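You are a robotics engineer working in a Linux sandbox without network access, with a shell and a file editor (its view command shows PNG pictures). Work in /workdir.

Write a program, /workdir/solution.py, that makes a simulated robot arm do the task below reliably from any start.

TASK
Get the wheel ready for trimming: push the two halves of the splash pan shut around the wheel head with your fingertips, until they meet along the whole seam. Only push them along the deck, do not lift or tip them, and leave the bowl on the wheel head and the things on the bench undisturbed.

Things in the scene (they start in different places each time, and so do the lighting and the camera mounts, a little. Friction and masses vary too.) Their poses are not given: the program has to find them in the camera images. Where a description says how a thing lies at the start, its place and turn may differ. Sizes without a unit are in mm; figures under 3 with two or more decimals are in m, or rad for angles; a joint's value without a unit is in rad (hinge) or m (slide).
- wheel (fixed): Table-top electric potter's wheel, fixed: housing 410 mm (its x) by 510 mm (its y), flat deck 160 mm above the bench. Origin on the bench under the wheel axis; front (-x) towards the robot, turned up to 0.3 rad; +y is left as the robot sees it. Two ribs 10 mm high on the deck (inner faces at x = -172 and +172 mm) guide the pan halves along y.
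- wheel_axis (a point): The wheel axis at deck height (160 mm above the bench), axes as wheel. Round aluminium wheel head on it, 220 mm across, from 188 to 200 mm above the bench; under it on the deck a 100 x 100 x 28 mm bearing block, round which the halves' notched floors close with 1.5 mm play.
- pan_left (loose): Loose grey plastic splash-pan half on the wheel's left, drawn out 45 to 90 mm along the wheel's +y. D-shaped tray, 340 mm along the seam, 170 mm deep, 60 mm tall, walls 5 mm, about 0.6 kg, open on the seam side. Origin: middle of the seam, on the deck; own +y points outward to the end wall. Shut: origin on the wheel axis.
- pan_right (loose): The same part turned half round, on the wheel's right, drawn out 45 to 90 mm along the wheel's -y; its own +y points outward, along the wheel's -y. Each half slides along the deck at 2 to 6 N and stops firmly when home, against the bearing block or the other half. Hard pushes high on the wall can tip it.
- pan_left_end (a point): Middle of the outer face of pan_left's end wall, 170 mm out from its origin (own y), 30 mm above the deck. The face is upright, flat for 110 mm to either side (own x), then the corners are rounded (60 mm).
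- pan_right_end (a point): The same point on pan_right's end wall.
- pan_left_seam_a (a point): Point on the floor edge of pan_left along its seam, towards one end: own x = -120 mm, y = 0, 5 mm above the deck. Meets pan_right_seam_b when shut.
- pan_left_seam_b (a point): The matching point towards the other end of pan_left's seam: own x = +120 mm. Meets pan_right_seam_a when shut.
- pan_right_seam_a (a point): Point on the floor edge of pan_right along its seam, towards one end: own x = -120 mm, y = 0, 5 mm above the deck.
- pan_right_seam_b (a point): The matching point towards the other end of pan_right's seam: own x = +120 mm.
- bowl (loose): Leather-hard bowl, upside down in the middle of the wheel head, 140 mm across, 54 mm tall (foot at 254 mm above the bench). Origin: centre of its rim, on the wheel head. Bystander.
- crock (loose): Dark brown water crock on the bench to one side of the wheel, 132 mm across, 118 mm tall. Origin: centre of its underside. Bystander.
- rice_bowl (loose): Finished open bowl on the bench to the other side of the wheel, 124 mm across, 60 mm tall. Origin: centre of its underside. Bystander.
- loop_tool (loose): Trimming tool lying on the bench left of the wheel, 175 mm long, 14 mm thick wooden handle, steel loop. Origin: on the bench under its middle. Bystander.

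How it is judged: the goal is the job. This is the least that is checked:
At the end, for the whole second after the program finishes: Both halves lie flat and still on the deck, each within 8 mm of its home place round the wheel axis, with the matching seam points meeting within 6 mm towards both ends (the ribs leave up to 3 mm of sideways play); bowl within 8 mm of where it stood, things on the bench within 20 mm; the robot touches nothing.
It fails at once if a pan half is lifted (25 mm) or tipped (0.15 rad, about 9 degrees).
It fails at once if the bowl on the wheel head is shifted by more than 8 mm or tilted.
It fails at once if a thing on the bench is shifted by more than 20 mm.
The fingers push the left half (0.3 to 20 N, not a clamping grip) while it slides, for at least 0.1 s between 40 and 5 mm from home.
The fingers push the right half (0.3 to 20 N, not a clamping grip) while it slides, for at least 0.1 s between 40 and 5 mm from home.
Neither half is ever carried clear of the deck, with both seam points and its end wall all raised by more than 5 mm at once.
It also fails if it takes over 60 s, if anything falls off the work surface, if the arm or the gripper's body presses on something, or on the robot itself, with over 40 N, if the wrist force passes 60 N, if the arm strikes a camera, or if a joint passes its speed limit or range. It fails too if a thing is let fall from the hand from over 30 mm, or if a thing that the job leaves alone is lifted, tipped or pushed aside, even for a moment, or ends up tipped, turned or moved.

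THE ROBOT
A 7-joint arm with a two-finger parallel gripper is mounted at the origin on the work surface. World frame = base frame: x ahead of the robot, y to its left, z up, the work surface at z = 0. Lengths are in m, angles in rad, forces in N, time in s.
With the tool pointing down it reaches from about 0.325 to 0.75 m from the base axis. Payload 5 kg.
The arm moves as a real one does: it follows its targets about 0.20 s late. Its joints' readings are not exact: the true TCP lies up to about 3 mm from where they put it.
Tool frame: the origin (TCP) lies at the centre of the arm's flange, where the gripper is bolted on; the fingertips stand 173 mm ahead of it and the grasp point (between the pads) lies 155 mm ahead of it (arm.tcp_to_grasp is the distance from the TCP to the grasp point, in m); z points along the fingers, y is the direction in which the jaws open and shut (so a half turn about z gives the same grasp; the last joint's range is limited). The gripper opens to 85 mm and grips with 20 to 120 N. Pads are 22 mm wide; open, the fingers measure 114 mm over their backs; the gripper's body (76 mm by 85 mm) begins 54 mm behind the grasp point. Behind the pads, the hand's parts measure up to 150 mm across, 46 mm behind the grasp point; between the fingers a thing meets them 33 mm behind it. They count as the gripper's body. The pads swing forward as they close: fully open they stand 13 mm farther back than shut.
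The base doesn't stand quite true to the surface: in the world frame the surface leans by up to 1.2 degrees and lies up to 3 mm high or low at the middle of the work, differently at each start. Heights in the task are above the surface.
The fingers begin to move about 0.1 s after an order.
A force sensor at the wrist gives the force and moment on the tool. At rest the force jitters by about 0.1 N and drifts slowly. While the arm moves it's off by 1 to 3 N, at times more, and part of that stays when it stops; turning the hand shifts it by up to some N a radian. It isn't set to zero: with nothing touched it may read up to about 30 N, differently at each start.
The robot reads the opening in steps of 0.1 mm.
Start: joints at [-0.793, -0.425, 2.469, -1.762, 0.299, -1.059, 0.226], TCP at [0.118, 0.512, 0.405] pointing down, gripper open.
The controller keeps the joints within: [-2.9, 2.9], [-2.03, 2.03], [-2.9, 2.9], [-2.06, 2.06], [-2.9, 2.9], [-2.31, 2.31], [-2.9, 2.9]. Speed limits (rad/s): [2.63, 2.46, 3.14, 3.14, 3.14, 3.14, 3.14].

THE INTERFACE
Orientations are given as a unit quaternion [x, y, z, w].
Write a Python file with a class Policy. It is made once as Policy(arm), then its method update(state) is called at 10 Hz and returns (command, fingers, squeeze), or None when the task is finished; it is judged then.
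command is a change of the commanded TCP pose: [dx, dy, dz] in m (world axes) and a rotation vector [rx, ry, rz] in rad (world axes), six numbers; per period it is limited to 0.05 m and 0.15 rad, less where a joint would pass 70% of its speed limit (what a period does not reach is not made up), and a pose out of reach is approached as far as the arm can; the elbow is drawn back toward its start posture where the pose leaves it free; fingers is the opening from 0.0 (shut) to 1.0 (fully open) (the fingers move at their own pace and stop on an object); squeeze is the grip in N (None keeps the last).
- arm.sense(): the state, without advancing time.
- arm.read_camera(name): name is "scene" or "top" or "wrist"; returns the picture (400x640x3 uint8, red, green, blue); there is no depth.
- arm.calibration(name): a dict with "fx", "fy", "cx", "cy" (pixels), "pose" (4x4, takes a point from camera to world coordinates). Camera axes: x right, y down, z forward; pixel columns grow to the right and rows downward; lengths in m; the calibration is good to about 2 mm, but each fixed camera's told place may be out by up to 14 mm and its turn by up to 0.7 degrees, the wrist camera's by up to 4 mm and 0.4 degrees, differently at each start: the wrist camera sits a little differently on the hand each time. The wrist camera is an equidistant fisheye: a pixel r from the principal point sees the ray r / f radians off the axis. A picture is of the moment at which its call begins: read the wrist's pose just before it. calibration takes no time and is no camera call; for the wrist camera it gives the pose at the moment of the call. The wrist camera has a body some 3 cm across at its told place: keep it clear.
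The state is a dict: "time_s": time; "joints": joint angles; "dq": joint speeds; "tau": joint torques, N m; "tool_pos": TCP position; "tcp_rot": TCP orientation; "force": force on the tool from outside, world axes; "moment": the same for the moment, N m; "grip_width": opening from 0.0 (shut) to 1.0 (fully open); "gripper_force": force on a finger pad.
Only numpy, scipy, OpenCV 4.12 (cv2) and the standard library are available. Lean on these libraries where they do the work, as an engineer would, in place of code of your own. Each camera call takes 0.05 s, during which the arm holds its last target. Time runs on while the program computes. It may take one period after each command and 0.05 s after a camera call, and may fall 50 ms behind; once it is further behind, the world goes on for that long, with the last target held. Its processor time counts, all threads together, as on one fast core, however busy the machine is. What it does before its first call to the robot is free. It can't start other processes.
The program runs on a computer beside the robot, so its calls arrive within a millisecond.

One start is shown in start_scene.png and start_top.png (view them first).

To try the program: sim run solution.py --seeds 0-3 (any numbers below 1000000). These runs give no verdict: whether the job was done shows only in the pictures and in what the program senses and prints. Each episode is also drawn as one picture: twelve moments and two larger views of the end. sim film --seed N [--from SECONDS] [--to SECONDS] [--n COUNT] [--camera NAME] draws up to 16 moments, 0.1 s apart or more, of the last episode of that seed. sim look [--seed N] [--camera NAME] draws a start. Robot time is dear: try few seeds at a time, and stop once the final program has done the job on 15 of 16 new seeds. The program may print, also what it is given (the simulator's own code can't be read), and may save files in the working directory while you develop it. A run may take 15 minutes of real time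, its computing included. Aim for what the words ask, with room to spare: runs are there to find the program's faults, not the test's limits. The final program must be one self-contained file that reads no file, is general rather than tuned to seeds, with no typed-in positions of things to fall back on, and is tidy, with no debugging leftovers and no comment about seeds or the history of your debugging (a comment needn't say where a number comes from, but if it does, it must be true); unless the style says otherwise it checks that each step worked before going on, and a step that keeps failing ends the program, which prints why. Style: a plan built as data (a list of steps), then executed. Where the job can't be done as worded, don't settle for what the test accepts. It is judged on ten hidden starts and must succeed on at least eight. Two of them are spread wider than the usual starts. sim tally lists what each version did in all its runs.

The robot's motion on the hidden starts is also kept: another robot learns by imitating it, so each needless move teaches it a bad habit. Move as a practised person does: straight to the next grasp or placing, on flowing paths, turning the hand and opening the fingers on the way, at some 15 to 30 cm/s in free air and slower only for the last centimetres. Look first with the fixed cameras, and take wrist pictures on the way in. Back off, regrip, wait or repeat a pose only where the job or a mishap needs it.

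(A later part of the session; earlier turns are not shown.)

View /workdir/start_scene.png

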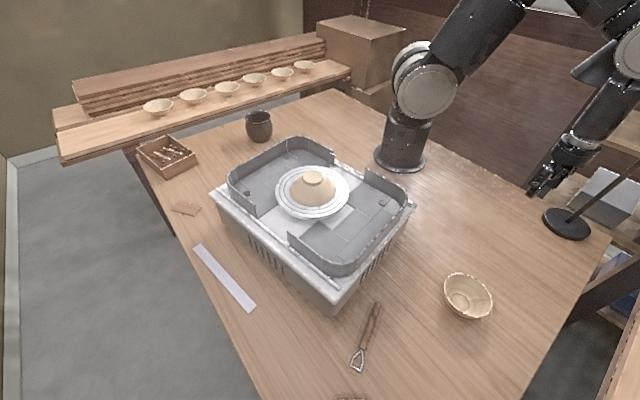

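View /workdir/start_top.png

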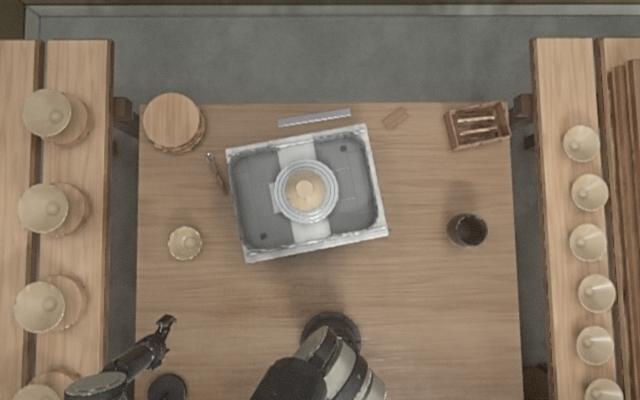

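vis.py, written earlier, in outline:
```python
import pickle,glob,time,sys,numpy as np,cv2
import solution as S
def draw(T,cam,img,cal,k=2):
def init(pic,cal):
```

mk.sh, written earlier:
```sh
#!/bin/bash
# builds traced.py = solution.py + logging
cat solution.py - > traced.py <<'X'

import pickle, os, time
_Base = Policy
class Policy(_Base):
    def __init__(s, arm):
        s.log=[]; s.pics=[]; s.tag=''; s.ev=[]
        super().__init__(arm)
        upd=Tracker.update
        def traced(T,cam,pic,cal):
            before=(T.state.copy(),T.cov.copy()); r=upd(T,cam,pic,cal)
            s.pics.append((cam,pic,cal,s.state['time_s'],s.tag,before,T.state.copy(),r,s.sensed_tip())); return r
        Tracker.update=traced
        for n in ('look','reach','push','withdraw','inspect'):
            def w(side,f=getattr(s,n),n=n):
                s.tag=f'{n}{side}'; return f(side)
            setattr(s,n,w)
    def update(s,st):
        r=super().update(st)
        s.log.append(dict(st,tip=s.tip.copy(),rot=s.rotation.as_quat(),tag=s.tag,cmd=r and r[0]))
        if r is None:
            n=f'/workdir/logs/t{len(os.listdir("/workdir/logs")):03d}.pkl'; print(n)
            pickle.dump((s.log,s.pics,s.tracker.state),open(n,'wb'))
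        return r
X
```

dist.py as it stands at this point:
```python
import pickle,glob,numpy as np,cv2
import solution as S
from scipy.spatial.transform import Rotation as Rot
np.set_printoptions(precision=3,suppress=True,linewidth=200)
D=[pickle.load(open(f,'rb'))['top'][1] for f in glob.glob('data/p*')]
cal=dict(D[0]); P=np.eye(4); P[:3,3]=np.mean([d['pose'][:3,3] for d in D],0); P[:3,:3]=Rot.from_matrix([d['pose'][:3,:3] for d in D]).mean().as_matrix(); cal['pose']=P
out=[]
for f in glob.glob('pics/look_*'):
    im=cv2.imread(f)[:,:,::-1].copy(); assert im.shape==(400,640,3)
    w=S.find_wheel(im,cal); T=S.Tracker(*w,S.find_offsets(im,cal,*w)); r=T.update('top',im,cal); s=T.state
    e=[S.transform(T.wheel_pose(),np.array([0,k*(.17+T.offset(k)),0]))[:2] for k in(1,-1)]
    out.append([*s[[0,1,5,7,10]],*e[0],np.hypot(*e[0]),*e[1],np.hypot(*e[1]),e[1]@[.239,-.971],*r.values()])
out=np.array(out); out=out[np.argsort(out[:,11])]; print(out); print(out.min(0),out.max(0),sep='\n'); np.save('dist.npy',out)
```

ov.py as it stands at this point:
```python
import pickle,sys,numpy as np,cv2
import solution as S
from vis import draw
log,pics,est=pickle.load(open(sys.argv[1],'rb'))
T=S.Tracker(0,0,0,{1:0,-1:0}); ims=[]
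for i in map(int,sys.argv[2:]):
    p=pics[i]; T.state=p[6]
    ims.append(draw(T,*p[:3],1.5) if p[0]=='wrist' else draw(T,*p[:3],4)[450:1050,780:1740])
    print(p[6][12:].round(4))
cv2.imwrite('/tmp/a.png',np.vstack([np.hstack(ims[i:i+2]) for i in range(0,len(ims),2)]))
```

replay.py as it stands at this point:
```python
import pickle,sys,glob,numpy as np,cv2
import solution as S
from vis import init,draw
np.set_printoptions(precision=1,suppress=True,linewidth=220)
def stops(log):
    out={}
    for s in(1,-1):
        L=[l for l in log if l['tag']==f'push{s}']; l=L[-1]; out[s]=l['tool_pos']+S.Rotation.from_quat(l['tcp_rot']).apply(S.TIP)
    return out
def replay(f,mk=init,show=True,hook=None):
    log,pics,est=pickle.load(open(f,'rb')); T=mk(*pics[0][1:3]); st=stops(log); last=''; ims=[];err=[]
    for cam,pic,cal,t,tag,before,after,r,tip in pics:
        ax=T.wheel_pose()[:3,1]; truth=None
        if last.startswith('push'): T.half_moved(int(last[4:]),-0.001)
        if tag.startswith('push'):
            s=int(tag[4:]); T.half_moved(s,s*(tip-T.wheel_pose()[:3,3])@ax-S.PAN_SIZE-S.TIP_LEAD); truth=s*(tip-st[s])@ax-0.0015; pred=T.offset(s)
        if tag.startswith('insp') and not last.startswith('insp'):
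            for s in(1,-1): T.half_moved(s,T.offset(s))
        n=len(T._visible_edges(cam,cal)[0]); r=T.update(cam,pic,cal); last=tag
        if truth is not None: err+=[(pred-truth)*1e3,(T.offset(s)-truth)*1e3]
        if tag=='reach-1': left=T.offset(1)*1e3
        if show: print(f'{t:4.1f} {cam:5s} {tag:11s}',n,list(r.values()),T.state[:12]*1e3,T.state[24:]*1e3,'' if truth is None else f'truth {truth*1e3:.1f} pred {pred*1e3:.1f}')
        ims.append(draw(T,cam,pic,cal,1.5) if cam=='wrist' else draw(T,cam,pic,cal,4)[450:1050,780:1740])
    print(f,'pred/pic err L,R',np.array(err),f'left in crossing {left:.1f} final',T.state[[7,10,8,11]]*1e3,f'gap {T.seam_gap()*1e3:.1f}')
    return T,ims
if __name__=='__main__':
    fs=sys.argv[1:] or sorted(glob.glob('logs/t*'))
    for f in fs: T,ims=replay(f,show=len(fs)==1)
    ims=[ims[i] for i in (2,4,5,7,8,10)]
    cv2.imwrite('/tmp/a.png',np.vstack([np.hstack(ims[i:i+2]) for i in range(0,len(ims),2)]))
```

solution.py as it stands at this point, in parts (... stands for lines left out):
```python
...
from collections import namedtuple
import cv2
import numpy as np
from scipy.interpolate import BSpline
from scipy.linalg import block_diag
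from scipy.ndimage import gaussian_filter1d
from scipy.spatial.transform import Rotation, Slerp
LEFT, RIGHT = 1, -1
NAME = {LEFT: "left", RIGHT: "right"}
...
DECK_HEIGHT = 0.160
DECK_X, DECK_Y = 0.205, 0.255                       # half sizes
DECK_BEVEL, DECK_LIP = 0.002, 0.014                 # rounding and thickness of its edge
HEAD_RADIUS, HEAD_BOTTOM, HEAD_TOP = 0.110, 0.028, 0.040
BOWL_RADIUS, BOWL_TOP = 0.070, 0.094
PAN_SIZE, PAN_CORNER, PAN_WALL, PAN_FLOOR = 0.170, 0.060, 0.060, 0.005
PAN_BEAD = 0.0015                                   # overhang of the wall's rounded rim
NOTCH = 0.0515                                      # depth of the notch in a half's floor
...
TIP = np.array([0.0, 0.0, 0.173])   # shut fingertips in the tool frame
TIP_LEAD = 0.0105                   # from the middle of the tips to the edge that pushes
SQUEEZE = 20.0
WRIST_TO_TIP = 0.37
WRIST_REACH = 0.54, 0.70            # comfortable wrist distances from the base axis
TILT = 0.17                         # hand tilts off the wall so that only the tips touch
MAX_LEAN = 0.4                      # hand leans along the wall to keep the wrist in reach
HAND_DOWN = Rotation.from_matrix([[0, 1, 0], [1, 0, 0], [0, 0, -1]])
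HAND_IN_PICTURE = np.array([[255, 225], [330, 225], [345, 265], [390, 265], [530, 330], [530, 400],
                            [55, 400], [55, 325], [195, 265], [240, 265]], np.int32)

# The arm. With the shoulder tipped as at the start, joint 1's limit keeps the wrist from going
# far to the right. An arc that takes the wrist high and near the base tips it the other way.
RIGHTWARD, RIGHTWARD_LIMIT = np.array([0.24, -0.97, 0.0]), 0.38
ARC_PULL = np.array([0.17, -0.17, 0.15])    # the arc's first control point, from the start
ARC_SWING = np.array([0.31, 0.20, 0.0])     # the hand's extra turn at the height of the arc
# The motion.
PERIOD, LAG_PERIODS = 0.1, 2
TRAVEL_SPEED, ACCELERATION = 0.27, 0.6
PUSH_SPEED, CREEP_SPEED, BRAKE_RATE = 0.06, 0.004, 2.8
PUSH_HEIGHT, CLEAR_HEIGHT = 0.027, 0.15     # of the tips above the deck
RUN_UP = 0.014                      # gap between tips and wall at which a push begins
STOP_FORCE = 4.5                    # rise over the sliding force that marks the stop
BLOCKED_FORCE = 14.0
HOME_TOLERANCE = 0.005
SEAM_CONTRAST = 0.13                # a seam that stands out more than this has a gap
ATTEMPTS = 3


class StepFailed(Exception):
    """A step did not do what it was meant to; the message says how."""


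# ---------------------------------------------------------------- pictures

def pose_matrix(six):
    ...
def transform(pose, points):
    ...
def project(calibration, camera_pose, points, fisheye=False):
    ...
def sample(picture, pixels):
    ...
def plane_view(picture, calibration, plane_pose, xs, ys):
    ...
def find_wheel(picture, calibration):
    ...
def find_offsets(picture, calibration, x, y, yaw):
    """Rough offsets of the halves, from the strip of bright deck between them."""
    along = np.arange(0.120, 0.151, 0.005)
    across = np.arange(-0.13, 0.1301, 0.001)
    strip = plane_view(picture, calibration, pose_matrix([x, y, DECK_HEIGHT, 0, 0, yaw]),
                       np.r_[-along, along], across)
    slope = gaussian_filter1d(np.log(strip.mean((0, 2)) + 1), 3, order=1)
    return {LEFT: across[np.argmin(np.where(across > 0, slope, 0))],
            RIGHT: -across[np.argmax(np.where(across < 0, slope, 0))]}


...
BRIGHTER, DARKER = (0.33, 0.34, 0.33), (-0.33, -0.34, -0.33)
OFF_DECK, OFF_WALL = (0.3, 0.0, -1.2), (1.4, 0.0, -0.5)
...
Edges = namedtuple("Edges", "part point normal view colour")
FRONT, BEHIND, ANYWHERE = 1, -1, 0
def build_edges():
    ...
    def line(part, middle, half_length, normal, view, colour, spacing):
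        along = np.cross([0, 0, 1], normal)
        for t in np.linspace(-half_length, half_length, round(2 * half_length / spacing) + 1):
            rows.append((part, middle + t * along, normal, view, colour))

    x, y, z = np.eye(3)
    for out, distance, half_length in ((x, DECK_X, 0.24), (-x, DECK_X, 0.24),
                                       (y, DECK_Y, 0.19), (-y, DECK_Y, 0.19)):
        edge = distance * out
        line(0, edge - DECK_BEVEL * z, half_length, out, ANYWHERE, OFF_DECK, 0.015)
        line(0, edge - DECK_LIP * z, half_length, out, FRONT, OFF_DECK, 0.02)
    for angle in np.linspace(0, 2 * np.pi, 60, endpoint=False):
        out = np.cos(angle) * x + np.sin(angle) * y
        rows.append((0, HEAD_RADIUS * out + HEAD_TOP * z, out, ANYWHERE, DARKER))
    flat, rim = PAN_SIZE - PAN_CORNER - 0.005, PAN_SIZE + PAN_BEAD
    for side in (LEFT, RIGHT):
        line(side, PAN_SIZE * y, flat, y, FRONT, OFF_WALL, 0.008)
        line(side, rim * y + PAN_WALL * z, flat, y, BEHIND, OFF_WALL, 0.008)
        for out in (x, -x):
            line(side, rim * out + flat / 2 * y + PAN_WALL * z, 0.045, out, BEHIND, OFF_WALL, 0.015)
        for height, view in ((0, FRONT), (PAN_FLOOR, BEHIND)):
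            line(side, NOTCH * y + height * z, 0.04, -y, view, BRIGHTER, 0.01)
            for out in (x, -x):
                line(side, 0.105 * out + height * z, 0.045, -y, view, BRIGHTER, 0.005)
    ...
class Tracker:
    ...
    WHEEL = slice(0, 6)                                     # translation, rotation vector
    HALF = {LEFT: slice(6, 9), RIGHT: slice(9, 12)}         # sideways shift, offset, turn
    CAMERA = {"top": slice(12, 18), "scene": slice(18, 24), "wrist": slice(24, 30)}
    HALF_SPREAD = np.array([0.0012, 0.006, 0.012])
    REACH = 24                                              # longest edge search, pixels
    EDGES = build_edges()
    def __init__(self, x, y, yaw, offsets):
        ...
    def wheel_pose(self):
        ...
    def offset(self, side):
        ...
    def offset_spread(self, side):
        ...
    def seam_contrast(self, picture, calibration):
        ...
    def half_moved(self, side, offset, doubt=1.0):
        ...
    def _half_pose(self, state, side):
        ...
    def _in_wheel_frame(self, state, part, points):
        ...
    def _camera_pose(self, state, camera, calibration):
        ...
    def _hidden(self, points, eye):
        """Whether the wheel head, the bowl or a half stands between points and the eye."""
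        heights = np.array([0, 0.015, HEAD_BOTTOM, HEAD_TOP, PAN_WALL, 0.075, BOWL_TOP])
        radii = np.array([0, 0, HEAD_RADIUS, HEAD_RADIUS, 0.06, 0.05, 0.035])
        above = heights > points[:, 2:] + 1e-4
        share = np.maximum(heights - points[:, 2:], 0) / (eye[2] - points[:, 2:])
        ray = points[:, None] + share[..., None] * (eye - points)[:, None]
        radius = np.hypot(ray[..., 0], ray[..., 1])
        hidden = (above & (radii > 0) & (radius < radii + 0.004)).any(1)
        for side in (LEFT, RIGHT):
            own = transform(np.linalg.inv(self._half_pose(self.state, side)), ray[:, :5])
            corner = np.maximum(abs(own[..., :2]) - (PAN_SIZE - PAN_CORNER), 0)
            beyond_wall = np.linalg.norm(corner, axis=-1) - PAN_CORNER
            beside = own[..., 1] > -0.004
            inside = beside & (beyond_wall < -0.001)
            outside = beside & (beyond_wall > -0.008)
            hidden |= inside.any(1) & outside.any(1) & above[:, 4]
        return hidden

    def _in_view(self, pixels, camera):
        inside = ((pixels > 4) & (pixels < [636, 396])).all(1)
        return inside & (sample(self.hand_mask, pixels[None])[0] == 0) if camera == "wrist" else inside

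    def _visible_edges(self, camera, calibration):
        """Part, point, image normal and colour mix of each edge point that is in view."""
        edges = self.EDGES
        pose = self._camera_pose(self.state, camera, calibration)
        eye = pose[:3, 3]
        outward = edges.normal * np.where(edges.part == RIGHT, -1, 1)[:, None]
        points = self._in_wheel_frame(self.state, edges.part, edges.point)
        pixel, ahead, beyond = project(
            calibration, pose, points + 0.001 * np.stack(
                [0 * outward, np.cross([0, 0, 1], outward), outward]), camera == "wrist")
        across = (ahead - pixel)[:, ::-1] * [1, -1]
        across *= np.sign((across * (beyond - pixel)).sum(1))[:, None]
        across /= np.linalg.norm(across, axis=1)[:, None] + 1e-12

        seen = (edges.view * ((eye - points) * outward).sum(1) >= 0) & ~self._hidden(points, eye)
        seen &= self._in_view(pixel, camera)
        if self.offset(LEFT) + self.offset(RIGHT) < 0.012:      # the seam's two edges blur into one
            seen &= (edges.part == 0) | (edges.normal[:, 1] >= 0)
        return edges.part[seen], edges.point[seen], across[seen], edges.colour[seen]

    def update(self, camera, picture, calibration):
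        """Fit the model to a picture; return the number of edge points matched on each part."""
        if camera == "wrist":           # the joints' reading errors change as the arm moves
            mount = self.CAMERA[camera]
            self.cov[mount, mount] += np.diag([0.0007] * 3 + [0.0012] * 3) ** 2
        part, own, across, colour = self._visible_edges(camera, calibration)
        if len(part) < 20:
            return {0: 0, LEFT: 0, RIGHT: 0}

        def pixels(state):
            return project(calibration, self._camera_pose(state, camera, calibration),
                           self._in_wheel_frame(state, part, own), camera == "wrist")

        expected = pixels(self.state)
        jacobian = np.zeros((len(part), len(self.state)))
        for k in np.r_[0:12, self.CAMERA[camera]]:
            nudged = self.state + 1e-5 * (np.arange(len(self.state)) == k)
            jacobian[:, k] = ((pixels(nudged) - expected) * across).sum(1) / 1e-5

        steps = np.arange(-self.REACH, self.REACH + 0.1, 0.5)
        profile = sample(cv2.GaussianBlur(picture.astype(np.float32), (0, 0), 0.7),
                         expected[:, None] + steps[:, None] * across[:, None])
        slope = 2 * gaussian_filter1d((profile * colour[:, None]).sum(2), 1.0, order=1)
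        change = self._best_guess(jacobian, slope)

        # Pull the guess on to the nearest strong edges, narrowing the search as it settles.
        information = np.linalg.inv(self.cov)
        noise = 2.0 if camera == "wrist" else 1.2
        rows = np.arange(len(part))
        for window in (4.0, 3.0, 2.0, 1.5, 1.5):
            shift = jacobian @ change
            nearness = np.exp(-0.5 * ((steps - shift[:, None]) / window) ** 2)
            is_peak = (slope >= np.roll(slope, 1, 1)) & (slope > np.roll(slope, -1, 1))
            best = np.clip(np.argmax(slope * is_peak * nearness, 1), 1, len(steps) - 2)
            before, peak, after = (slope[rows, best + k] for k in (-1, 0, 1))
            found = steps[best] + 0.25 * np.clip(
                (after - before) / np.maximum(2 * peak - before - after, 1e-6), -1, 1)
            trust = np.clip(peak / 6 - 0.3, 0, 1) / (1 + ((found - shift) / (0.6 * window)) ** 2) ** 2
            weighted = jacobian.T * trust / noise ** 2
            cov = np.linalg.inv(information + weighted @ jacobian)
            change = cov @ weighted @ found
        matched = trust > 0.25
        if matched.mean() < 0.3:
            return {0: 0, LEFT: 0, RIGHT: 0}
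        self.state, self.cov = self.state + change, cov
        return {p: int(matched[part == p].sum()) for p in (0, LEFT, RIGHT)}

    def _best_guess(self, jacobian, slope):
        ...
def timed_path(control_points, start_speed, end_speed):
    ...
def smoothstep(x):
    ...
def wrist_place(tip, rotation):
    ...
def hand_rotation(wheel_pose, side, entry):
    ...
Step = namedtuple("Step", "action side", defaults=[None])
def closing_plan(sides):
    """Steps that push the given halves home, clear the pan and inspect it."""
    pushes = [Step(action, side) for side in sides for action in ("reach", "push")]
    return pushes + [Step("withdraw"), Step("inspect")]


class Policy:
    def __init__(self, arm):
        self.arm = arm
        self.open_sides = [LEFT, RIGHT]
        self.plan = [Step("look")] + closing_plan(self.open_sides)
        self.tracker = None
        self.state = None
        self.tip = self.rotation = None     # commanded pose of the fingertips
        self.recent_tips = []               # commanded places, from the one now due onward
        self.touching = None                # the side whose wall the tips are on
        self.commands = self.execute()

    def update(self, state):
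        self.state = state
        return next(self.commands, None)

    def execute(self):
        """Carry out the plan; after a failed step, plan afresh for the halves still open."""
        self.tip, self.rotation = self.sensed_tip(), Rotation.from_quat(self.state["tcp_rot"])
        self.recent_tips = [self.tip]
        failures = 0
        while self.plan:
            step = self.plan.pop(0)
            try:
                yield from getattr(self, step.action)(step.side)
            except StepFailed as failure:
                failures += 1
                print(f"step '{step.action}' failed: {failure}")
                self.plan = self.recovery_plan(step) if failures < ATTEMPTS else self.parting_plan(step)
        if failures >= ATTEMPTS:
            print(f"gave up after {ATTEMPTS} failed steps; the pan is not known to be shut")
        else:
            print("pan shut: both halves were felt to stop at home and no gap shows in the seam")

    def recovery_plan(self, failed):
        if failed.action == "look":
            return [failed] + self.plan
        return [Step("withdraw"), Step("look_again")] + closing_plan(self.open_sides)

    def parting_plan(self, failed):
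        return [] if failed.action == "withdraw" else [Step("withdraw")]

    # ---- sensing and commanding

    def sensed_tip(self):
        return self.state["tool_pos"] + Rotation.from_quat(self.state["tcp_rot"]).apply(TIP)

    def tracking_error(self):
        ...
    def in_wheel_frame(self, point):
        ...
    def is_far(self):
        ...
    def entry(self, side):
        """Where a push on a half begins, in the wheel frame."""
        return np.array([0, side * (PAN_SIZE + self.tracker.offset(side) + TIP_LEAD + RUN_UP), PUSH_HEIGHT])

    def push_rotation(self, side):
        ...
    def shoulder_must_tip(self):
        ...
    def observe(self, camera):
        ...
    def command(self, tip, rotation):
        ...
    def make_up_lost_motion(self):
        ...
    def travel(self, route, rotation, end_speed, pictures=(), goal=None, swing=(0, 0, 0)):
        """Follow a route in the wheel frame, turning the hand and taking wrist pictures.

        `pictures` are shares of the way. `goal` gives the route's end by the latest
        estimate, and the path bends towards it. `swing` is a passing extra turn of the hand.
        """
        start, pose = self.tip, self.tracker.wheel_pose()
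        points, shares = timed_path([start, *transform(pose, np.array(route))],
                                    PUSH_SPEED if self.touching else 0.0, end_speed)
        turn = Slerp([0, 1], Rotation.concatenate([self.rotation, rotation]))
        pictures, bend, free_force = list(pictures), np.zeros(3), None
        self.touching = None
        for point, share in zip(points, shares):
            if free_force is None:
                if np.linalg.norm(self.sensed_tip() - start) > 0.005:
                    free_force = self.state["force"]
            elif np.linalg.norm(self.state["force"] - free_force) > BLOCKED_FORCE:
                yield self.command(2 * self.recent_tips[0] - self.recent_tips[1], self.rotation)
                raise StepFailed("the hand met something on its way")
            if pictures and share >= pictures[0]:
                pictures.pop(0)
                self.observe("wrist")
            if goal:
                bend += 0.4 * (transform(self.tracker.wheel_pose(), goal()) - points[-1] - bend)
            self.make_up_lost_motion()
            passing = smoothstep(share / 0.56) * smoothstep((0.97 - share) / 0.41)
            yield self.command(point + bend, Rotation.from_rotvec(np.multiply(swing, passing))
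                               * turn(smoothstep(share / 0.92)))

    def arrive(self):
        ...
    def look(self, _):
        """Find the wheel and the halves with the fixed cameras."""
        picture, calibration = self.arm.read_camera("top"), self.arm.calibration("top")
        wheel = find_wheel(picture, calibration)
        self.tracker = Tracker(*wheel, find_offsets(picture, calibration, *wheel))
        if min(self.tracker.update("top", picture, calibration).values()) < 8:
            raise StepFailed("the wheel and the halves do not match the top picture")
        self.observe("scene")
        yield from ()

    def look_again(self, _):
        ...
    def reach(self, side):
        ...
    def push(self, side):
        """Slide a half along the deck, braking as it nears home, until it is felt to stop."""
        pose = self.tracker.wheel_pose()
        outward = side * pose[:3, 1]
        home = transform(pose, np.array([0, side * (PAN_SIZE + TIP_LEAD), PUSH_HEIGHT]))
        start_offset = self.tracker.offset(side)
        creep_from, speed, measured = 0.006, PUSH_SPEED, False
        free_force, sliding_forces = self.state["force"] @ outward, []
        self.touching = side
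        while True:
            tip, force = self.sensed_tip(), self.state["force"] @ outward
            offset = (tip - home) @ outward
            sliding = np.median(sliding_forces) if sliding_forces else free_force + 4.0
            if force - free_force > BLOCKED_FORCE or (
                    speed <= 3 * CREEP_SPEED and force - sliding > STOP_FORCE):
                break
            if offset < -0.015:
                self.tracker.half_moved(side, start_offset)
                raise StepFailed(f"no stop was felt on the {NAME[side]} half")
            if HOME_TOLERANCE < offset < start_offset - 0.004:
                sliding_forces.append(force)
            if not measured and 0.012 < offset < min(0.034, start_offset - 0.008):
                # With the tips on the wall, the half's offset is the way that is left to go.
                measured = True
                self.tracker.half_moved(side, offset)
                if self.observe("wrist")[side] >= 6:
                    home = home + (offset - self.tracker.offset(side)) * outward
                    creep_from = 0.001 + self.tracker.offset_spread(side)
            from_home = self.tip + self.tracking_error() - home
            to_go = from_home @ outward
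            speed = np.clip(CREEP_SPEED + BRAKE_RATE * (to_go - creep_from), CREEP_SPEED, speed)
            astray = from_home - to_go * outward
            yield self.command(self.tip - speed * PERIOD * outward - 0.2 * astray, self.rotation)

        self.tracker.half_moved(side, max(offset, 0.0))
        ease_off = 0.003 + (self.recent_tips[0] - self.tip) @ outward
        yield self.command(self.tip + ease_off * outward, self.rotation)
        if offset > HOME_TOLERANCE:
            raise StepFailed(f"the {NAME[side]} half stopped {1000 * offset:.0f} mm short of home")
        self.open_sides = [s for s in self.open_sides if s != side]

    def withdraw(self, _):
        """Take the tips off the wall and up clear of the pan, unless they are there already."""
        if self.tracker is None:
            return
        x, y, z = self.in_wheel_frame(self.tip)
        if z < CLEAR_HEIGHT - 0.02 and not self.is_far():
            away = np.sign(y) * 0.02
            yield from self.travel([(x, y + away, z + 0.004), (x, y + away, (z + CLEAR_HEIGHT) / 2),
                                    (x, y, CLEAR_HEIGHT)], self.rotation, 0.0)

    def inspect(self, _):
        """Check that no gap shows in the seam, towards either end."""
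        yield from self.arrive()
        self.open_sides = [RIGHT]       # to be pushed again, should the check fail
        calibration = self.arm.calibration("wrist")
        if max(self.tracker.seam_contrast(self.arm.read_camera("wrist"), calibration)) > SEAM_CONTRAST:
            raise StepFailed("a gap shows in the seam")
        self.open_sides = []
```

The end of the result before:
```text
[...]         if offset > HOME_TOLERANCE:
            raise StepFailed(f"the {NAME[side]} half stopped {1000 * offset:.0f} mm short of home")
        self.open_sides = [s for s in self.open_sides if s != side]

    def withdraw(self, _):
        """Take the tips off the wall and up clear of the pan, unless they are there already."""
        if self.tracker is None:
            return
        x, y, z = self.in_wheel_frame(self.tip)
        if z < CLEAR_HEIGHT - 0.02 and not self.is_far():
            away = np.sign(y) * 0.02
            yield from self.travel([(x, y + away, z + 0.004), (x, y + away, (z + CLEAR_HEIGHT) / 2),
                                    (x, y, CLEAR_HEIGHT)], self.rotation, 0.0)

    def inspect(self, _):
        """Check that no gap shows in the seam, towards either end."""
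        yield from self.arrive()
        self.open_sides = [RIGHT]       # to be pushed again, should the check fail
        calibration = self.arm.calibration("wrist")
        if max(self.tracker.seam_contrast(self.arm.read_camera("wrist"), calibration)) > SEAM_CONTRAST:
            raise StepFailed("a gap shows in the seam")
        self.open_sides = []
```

```bash
cd /workdir; python3 - <<'E'
s=open('solution.py').read()
def rep(a,b):
    global s
    assert a in s,a
    s=s.replace(a,b)
rep("SEAM_CONTRAST = 0.13 ","SEAM_CONTRAST = 0.09 ")
rep("""    return {LEFT: across[np.argmin(np.where(across > 0, slope, 0))],
            RIGHT: -across[np.argmax(np.where(across < 0, slope, 0))]}""","""    return {side: side * across[np.argmin(side * slope * (side * across > 0.02))]
            for side in (LEFT, RIGHT)}""")
rep("        return np.array([0, side * (PAN_SIZE + self.tracker.offset(side) + TIP_LEAD + RUN_UP), PUSH_HEIGHT])","        wall = PAN_SIZE + max(self.tracker.offset(side), 0.0)\n        return np.array([0, side * (wall + TIP_LEAD + RUN_UP), PUSH_HEIGHT])")
rep("        yield from ()\n","        return ()       # no motion\n")
rep("""                self.plan = self.recovery_plan(step) if failures < ATTEMPTS else self.parting_plan(step)
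""","""                self.plan = self.plan_after(step, give_up=failures >= ATTEMPTS)
""")
a=s.index("    def recovery_plan"); b=s.index("    # ---- sensing and commanding")
s=s[:a]+'''    def plan_after(self, failed, give_up):
        """The steps that follow a failed one."""
        if give_up:
            return [] if failed.action in ("look", "withdraw") else [Step("withdraw")]
        if failed.action == "look":
            return [failed] + self.plan
        return [Step("withdraw"), Step("look_again")] + closing_plan(self.open_sides or [RIGHT])

'''+s[b:]
rep("        if self.tracker is None:\n            return\n","")
rep("""        self.open_sides = [RIGHT]       # to be pushed again, should the check fail
        calibration""","        calibration")
rep("""            raise StepFailed("a gap shows in the seam")
        self.open_sides = []
""","""            raise StepFailed("a gap shows in the seam")
""")
rep('''        """The steps that follow a failed one."""''','''        """The steps that follow a failed one. A gap left in the seam is shut from the right."""''')
rep("self.touching = None                # the side whose wall the tips are on","self.touching = False               # whether the tips are on a wall")
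rep("        self.touching = None\n","        self.touching = False\n"); rep("self.touching = side","self.touching = True")
rep("free_force + 4.0","free_force + USUAL_SLIDING_FORCE")
rep("BLOCKED_FORCE = 14.0\n","USUAL_SLIDING_FORCE, BLOCKED_FORCE = 4.0, 14.0\n")
rep("        return inside & (sample(self.hand_mask, pixels[None])[0] == 0) if camera == \"wrist\" else inside","        if camera == \"wrist\":\n            inside &= sample(self.hand_mask, pixels[None])[0] == 0\n        return inside")
rep("HAND_IN_PICTURE = np.array(","# Outline of the shut hand in the wrist picture.\nHAND_IN_PICTURE = np.array(")
rep("        radii = np.array([0, 0, HEAD_RADIUS, HEAD_RADIUS, 0.06, 0.05, 0.035])","        radii = np.array([0, 0, HEAD_RADIUS, HEAD_RADIUS, 0.06, 0.05, 0.035])   # of head and bowl")
rep("        ease_off = 0.003","        # Cancel the motion still on its way, so that the force builds no further.\n        ease_off = 0.003")
open('solution.py','w').write(s)
E
./mk.sh; python3 - <<'E'
s=open('/workdir/traced.py').read()
s=s.replace("""            if offset < -0.015:""","""            if side in FAULT and offset < FAULT[side]:
                print('injected early stop', side, offset); del FAULT[side]; break
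            if offset < -0.015:""").replace("ATTEMPTS = 3\n","ATTEMPTS = 3\nFAULT={-1:0.0105}\n").replace("if offset > HOME_TOLERANCE:\n            raise","if offset > 0.018:\n            raise")
open('/workdir/fault.py','w').write(s)
E
sim run fault.py --seeds 4; seq 161 260 | xargs -P 3 -I{} sh -c 'sim look --seed {} --camera top' >/dev/null; cat > lookt.py <<'E'
import pickle,glob,numpy as np,cv2
import solution as S
from vis import draw
from scipy.spatial.transform import Rotation as Rot
np.set_printoptions(precision=3,suppress=True,linewidth=200)
D=[pickle.load(open(f,'rb'))['top'][1] for f in glob.glob('data/p*')]
cal=dict(D[0]); P=np.eye(4); P[:3,3]=np.mean([d['pose'][:3,3] for d in D],0); P[:3,:3]=Rot.from_matrix([d['pose'][:3,:3] for d in D]).mean().as_matrix(); cal['pose']=P
out=[];ims=[]
for f in glob.glob('pics/look_*'):
    im=cv2.imread(f)[:,:,::-1].copy(); w=S.find_wheel(im,cal); o=S.find_offsets(im,cal,*w); T=S.Tracker(*w,o); r=T.update('top',im,cal); s=T.state
    part=T._visible_edges('top',cal)[0]
    out.append([*s[[0,1,5,7,10]],s[7]+s[10]-o[1]-o[-1],*r.values(),min(r[k]/(part==k).sum() for k in r)])
    c=(S.project(cal,P,s[None,:3])[0]*2.5).astype(int); ims.append(draw(T,'top',im,cal,2.5)[c[1]-210:c[1]+210,c[0]-240:c[0]+240])
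out=np.array(out); print(len(out),out.min(0),out.max(0),sep='\n'); I=np.r_[np.argsort(out[:,-1])[:8],np.argsort(-abs(out[:,5]))[:4]]; print(out[I])
cv2.imwrite('/tmp/a.png',np.vstack([np.hstack([ims[i] for i in I[k:k+4]]) for k in(0,4,8)]))
E
python3 lookt.py
```

View /tmp/a.png

```text
seed 4: ran (18.46 s, 0.06 s of it while the program computed)
  peaks (forces smoothed over 0.04 s; joint_speed as a share of its limit): {'wrist_N': 10.05, 'joint_speed': 0.29}
  printed:
    injected early stop -1 0.008018449558025656
    contrast [0.106 0.214]
    step 'inspect' failed: a gap shows in the seam
    contrast [0.001 0.02 ]
    pan shut: both halves were felt to stop at home and no gap shows in the seam
    /workdir/logs/t012.pkl
seed 4 drawn, picture: /workdir/pics/film_28_4.png
1 run
172
[ 0.511 -0.143 -0.297  0.045  0.042 -0.017 66.     6.    20.     0.078]
[  0.607   0.165   0.318   0.09    0.091   0.003 178.     71.     74.      0.862]
[[  0.539   0.013  -0.275   0.084   0.052  -0.01  147.      6.     52.      0.078]
 [  0.572  -0.004   0.109   0.081   0.084  -0.007  80.     16.     53.      0.208]
 [  0.548  -0.084   0.29    0.085   0.064  -0.009 115.     58.     20.      0.317]
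 [  0.561  -0.031  -0.142   0.052   0.058  -0.003 170.     21.     44.      0.35 ]
 [  0.561   0.063  -0.188   0.084   0.048  -0.004 148.     27.     52.      0.351]
 [  0.607  -0.024  -0.115   0.064   0.06   -0.009 168.     24.     55.      0.353]
 [  0.564   0.07   -0.112   0.058   0.07   -0.008 149.     22.     45.      0.367]
 [  0.541   0.031   0.048   0.067   0.044  -0.003 170.     27.     40.      0.37 ]
 [  0.582   0.066   0.053   0.053   0.042  -0.017 166.     38.     46.      0.633]
 [  0.563   0.073  -0.185   0.074   0.058  -0.015 140.     28.     62.      0.384]
 [  0.54   -0.047  -0.139   0.068   0.08   -0.015 132.     47.     47.      0.627]
 [  0.548  -0.027   0.133   0.051   0.059  -0.014 171.     47.     25.      0.417]]
```

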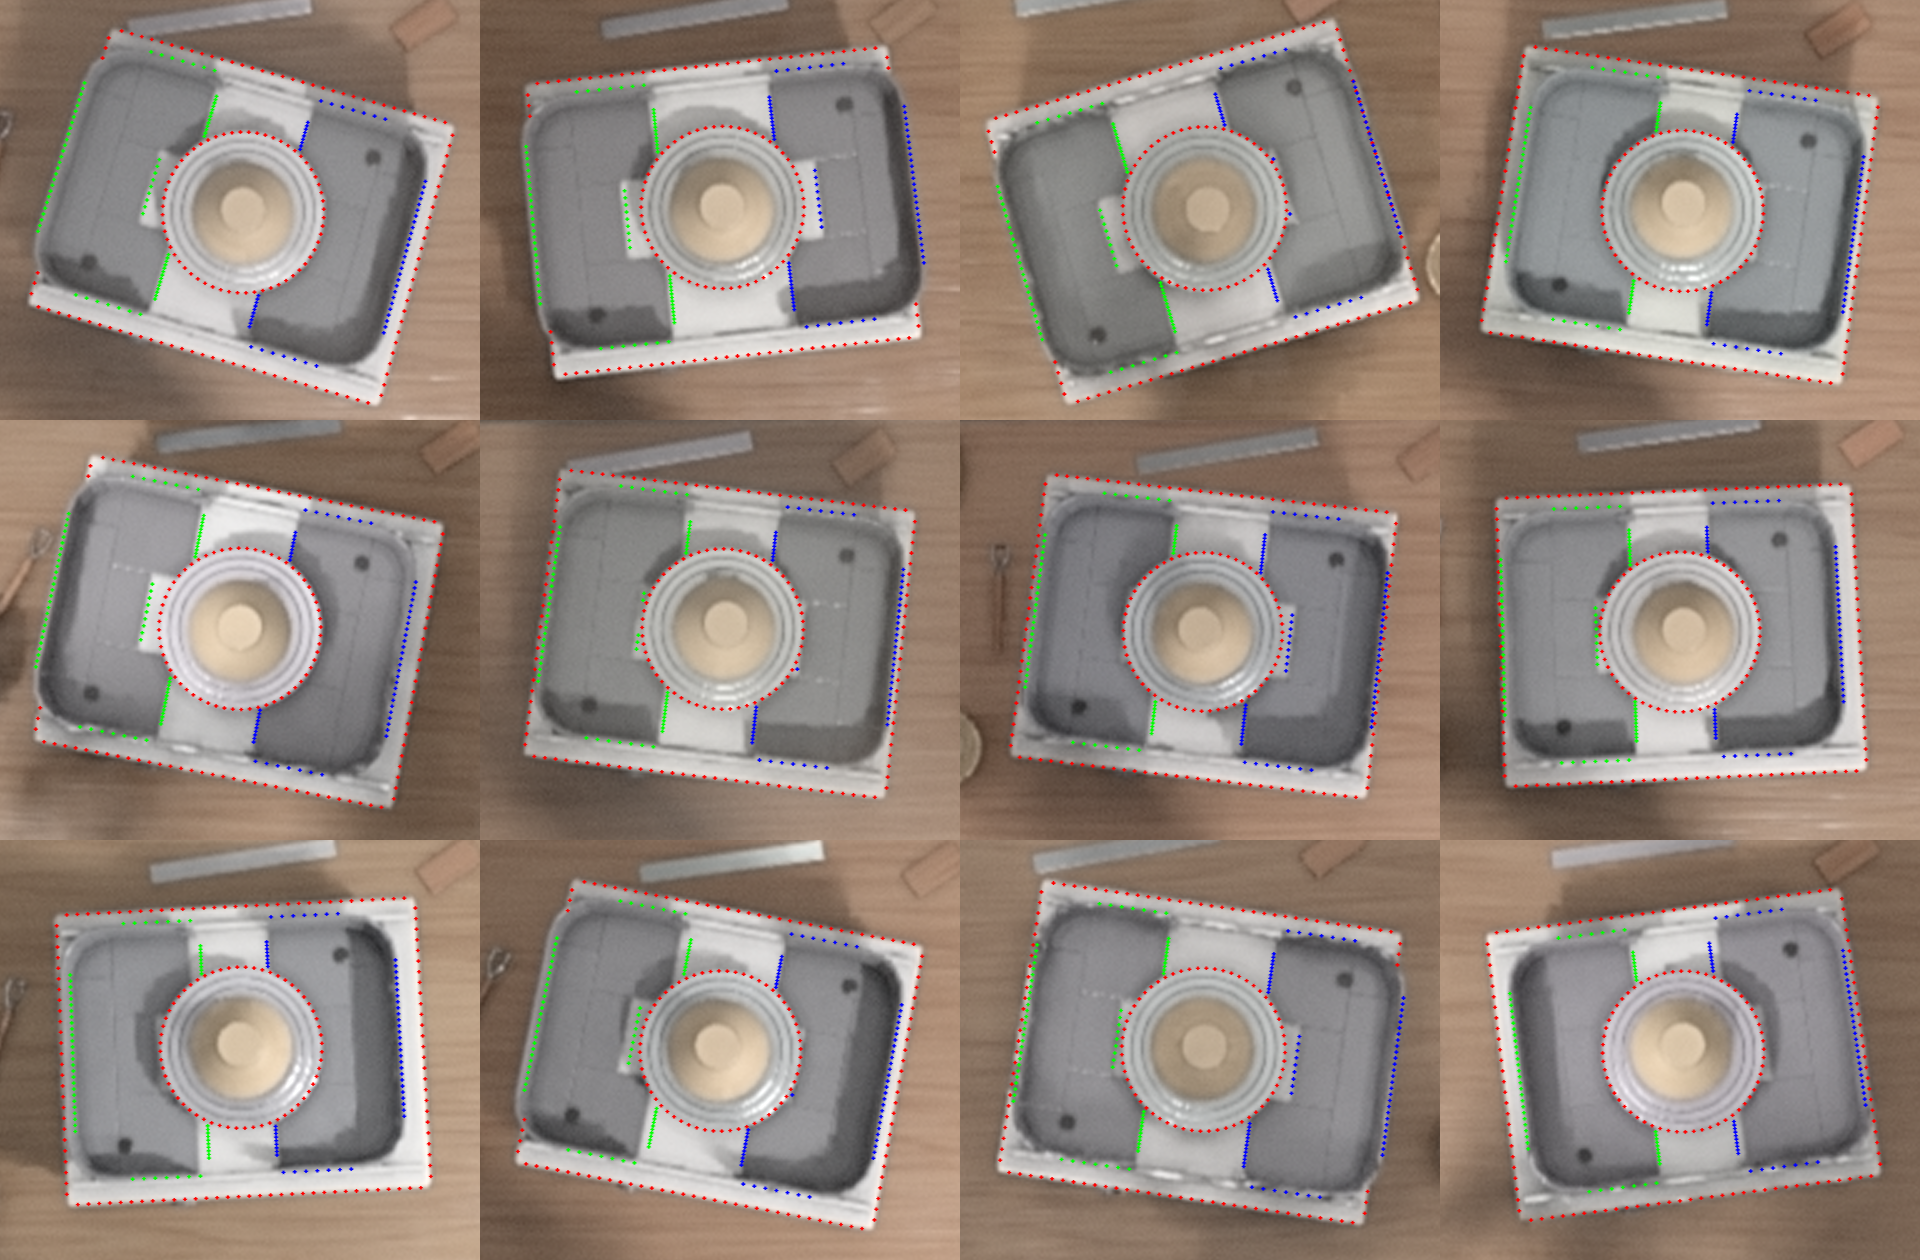

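```bash
cd /workdir; python3 - <<'E'
s=open('solution.py').read()
a="        seen &= self._in_view(pixel, camera)\n"
s=s.replace(a,a+"""        if camera != "wrist":                                   # the rim is too fine from afar
            seen &= edges.point[:, 2] < PAN_WALL
""")
s=s.replace("0.045, -y, view, BRIGHTER, 0.005)","0.045, -y, view, BRIGHTER, 0.003)").replace("calibration).values()) < 8:","calibration).values()) < 6:")
open('solution.py','w').write(s)
E
python3 lookt.py; sed -i "s/if tag.startswith('insp') and not last.startswith('insp'):/if tag.startswith('insp'): continue\n        if 0:/; s/^    ims=\[ims.*//; s/^    cv2.imwrite.*//" replay.py; python3 replay.py logs/t00*.pkl | cut -c1-90
```

View /tmp/a.png

```text
172
[  0.51   -0.143  -0.297   0.045   0.043  -0.014 100.     25.     15.      0.455]
[  0.605   0.165   0.319   0.09    0.091   0.005 178.     63.     64.      1.   ]
[[  0.592   0.081   0.106   0.047   0.057  -0.005 174.     28.     15.      0.455]
 [  0.586   0.035  -0.014   0.068   0.084  -0.003 108.     43.     50.      0.679]
 [  0.576  -0.018   0.028   0.074   0.07   -0.008 124.     47.     47.      0.709]
 [  0.51    0.069   0.243   0.07    0.088  -0.002 114.     46.     58.      0.722]
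 [  0.55    0.018   0.129   0.081   0.09   -0.01  100.     52.     62.      0.725]
 [  0.532  -0.121  -0.223   0.079   0.085  -0.001 114.     56.     51.      0.726]
 [  0.557   0.02    0.004   0.081   0.083  -0.003 101.     55.     49.      0.727]
 [  0.56    0.118  -0.24    0.066   0.081  -0.001 117.     36.     56.      0.727]
 [  0.54   -0.047  -0.141   0.068   0.081  -0.014 136.     40.     54.      0.851]
 [  0.565  -0.134  -0.129   0.059   0.045  -0.01  168.     41.     29.      0.944]
 [  0.55    0.018   0.129   0.081   0.09   -0.01  100.     52.     62.      0.725]
 [  0.576  -0.018   0.028   0.074   0.07   -0.008 124.     47.     47.      0.709]]
Traceback (most recent call last):
  File "/workdir/replay.py", line 29, in <module>
    for f in fs: T,ims=replay(f,show=len(fs)==1)
                       ~~~~~~^^^^^^^^^^^^^^^^^^^
  File "/workdir/replay.py", line 25, in replay
    print(f,'pred/pic err L,R',np.array(err),f'left in crossing {left:.1f} final',T.state[[7,10,8,11]]*1e3,f'gap {T.seam_gap()*1e3:.1f}')
                                                                                                                  ^^^^^^^^^^
AttributeError: 'Tracker' object has no attribute 'seam_gap'
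```

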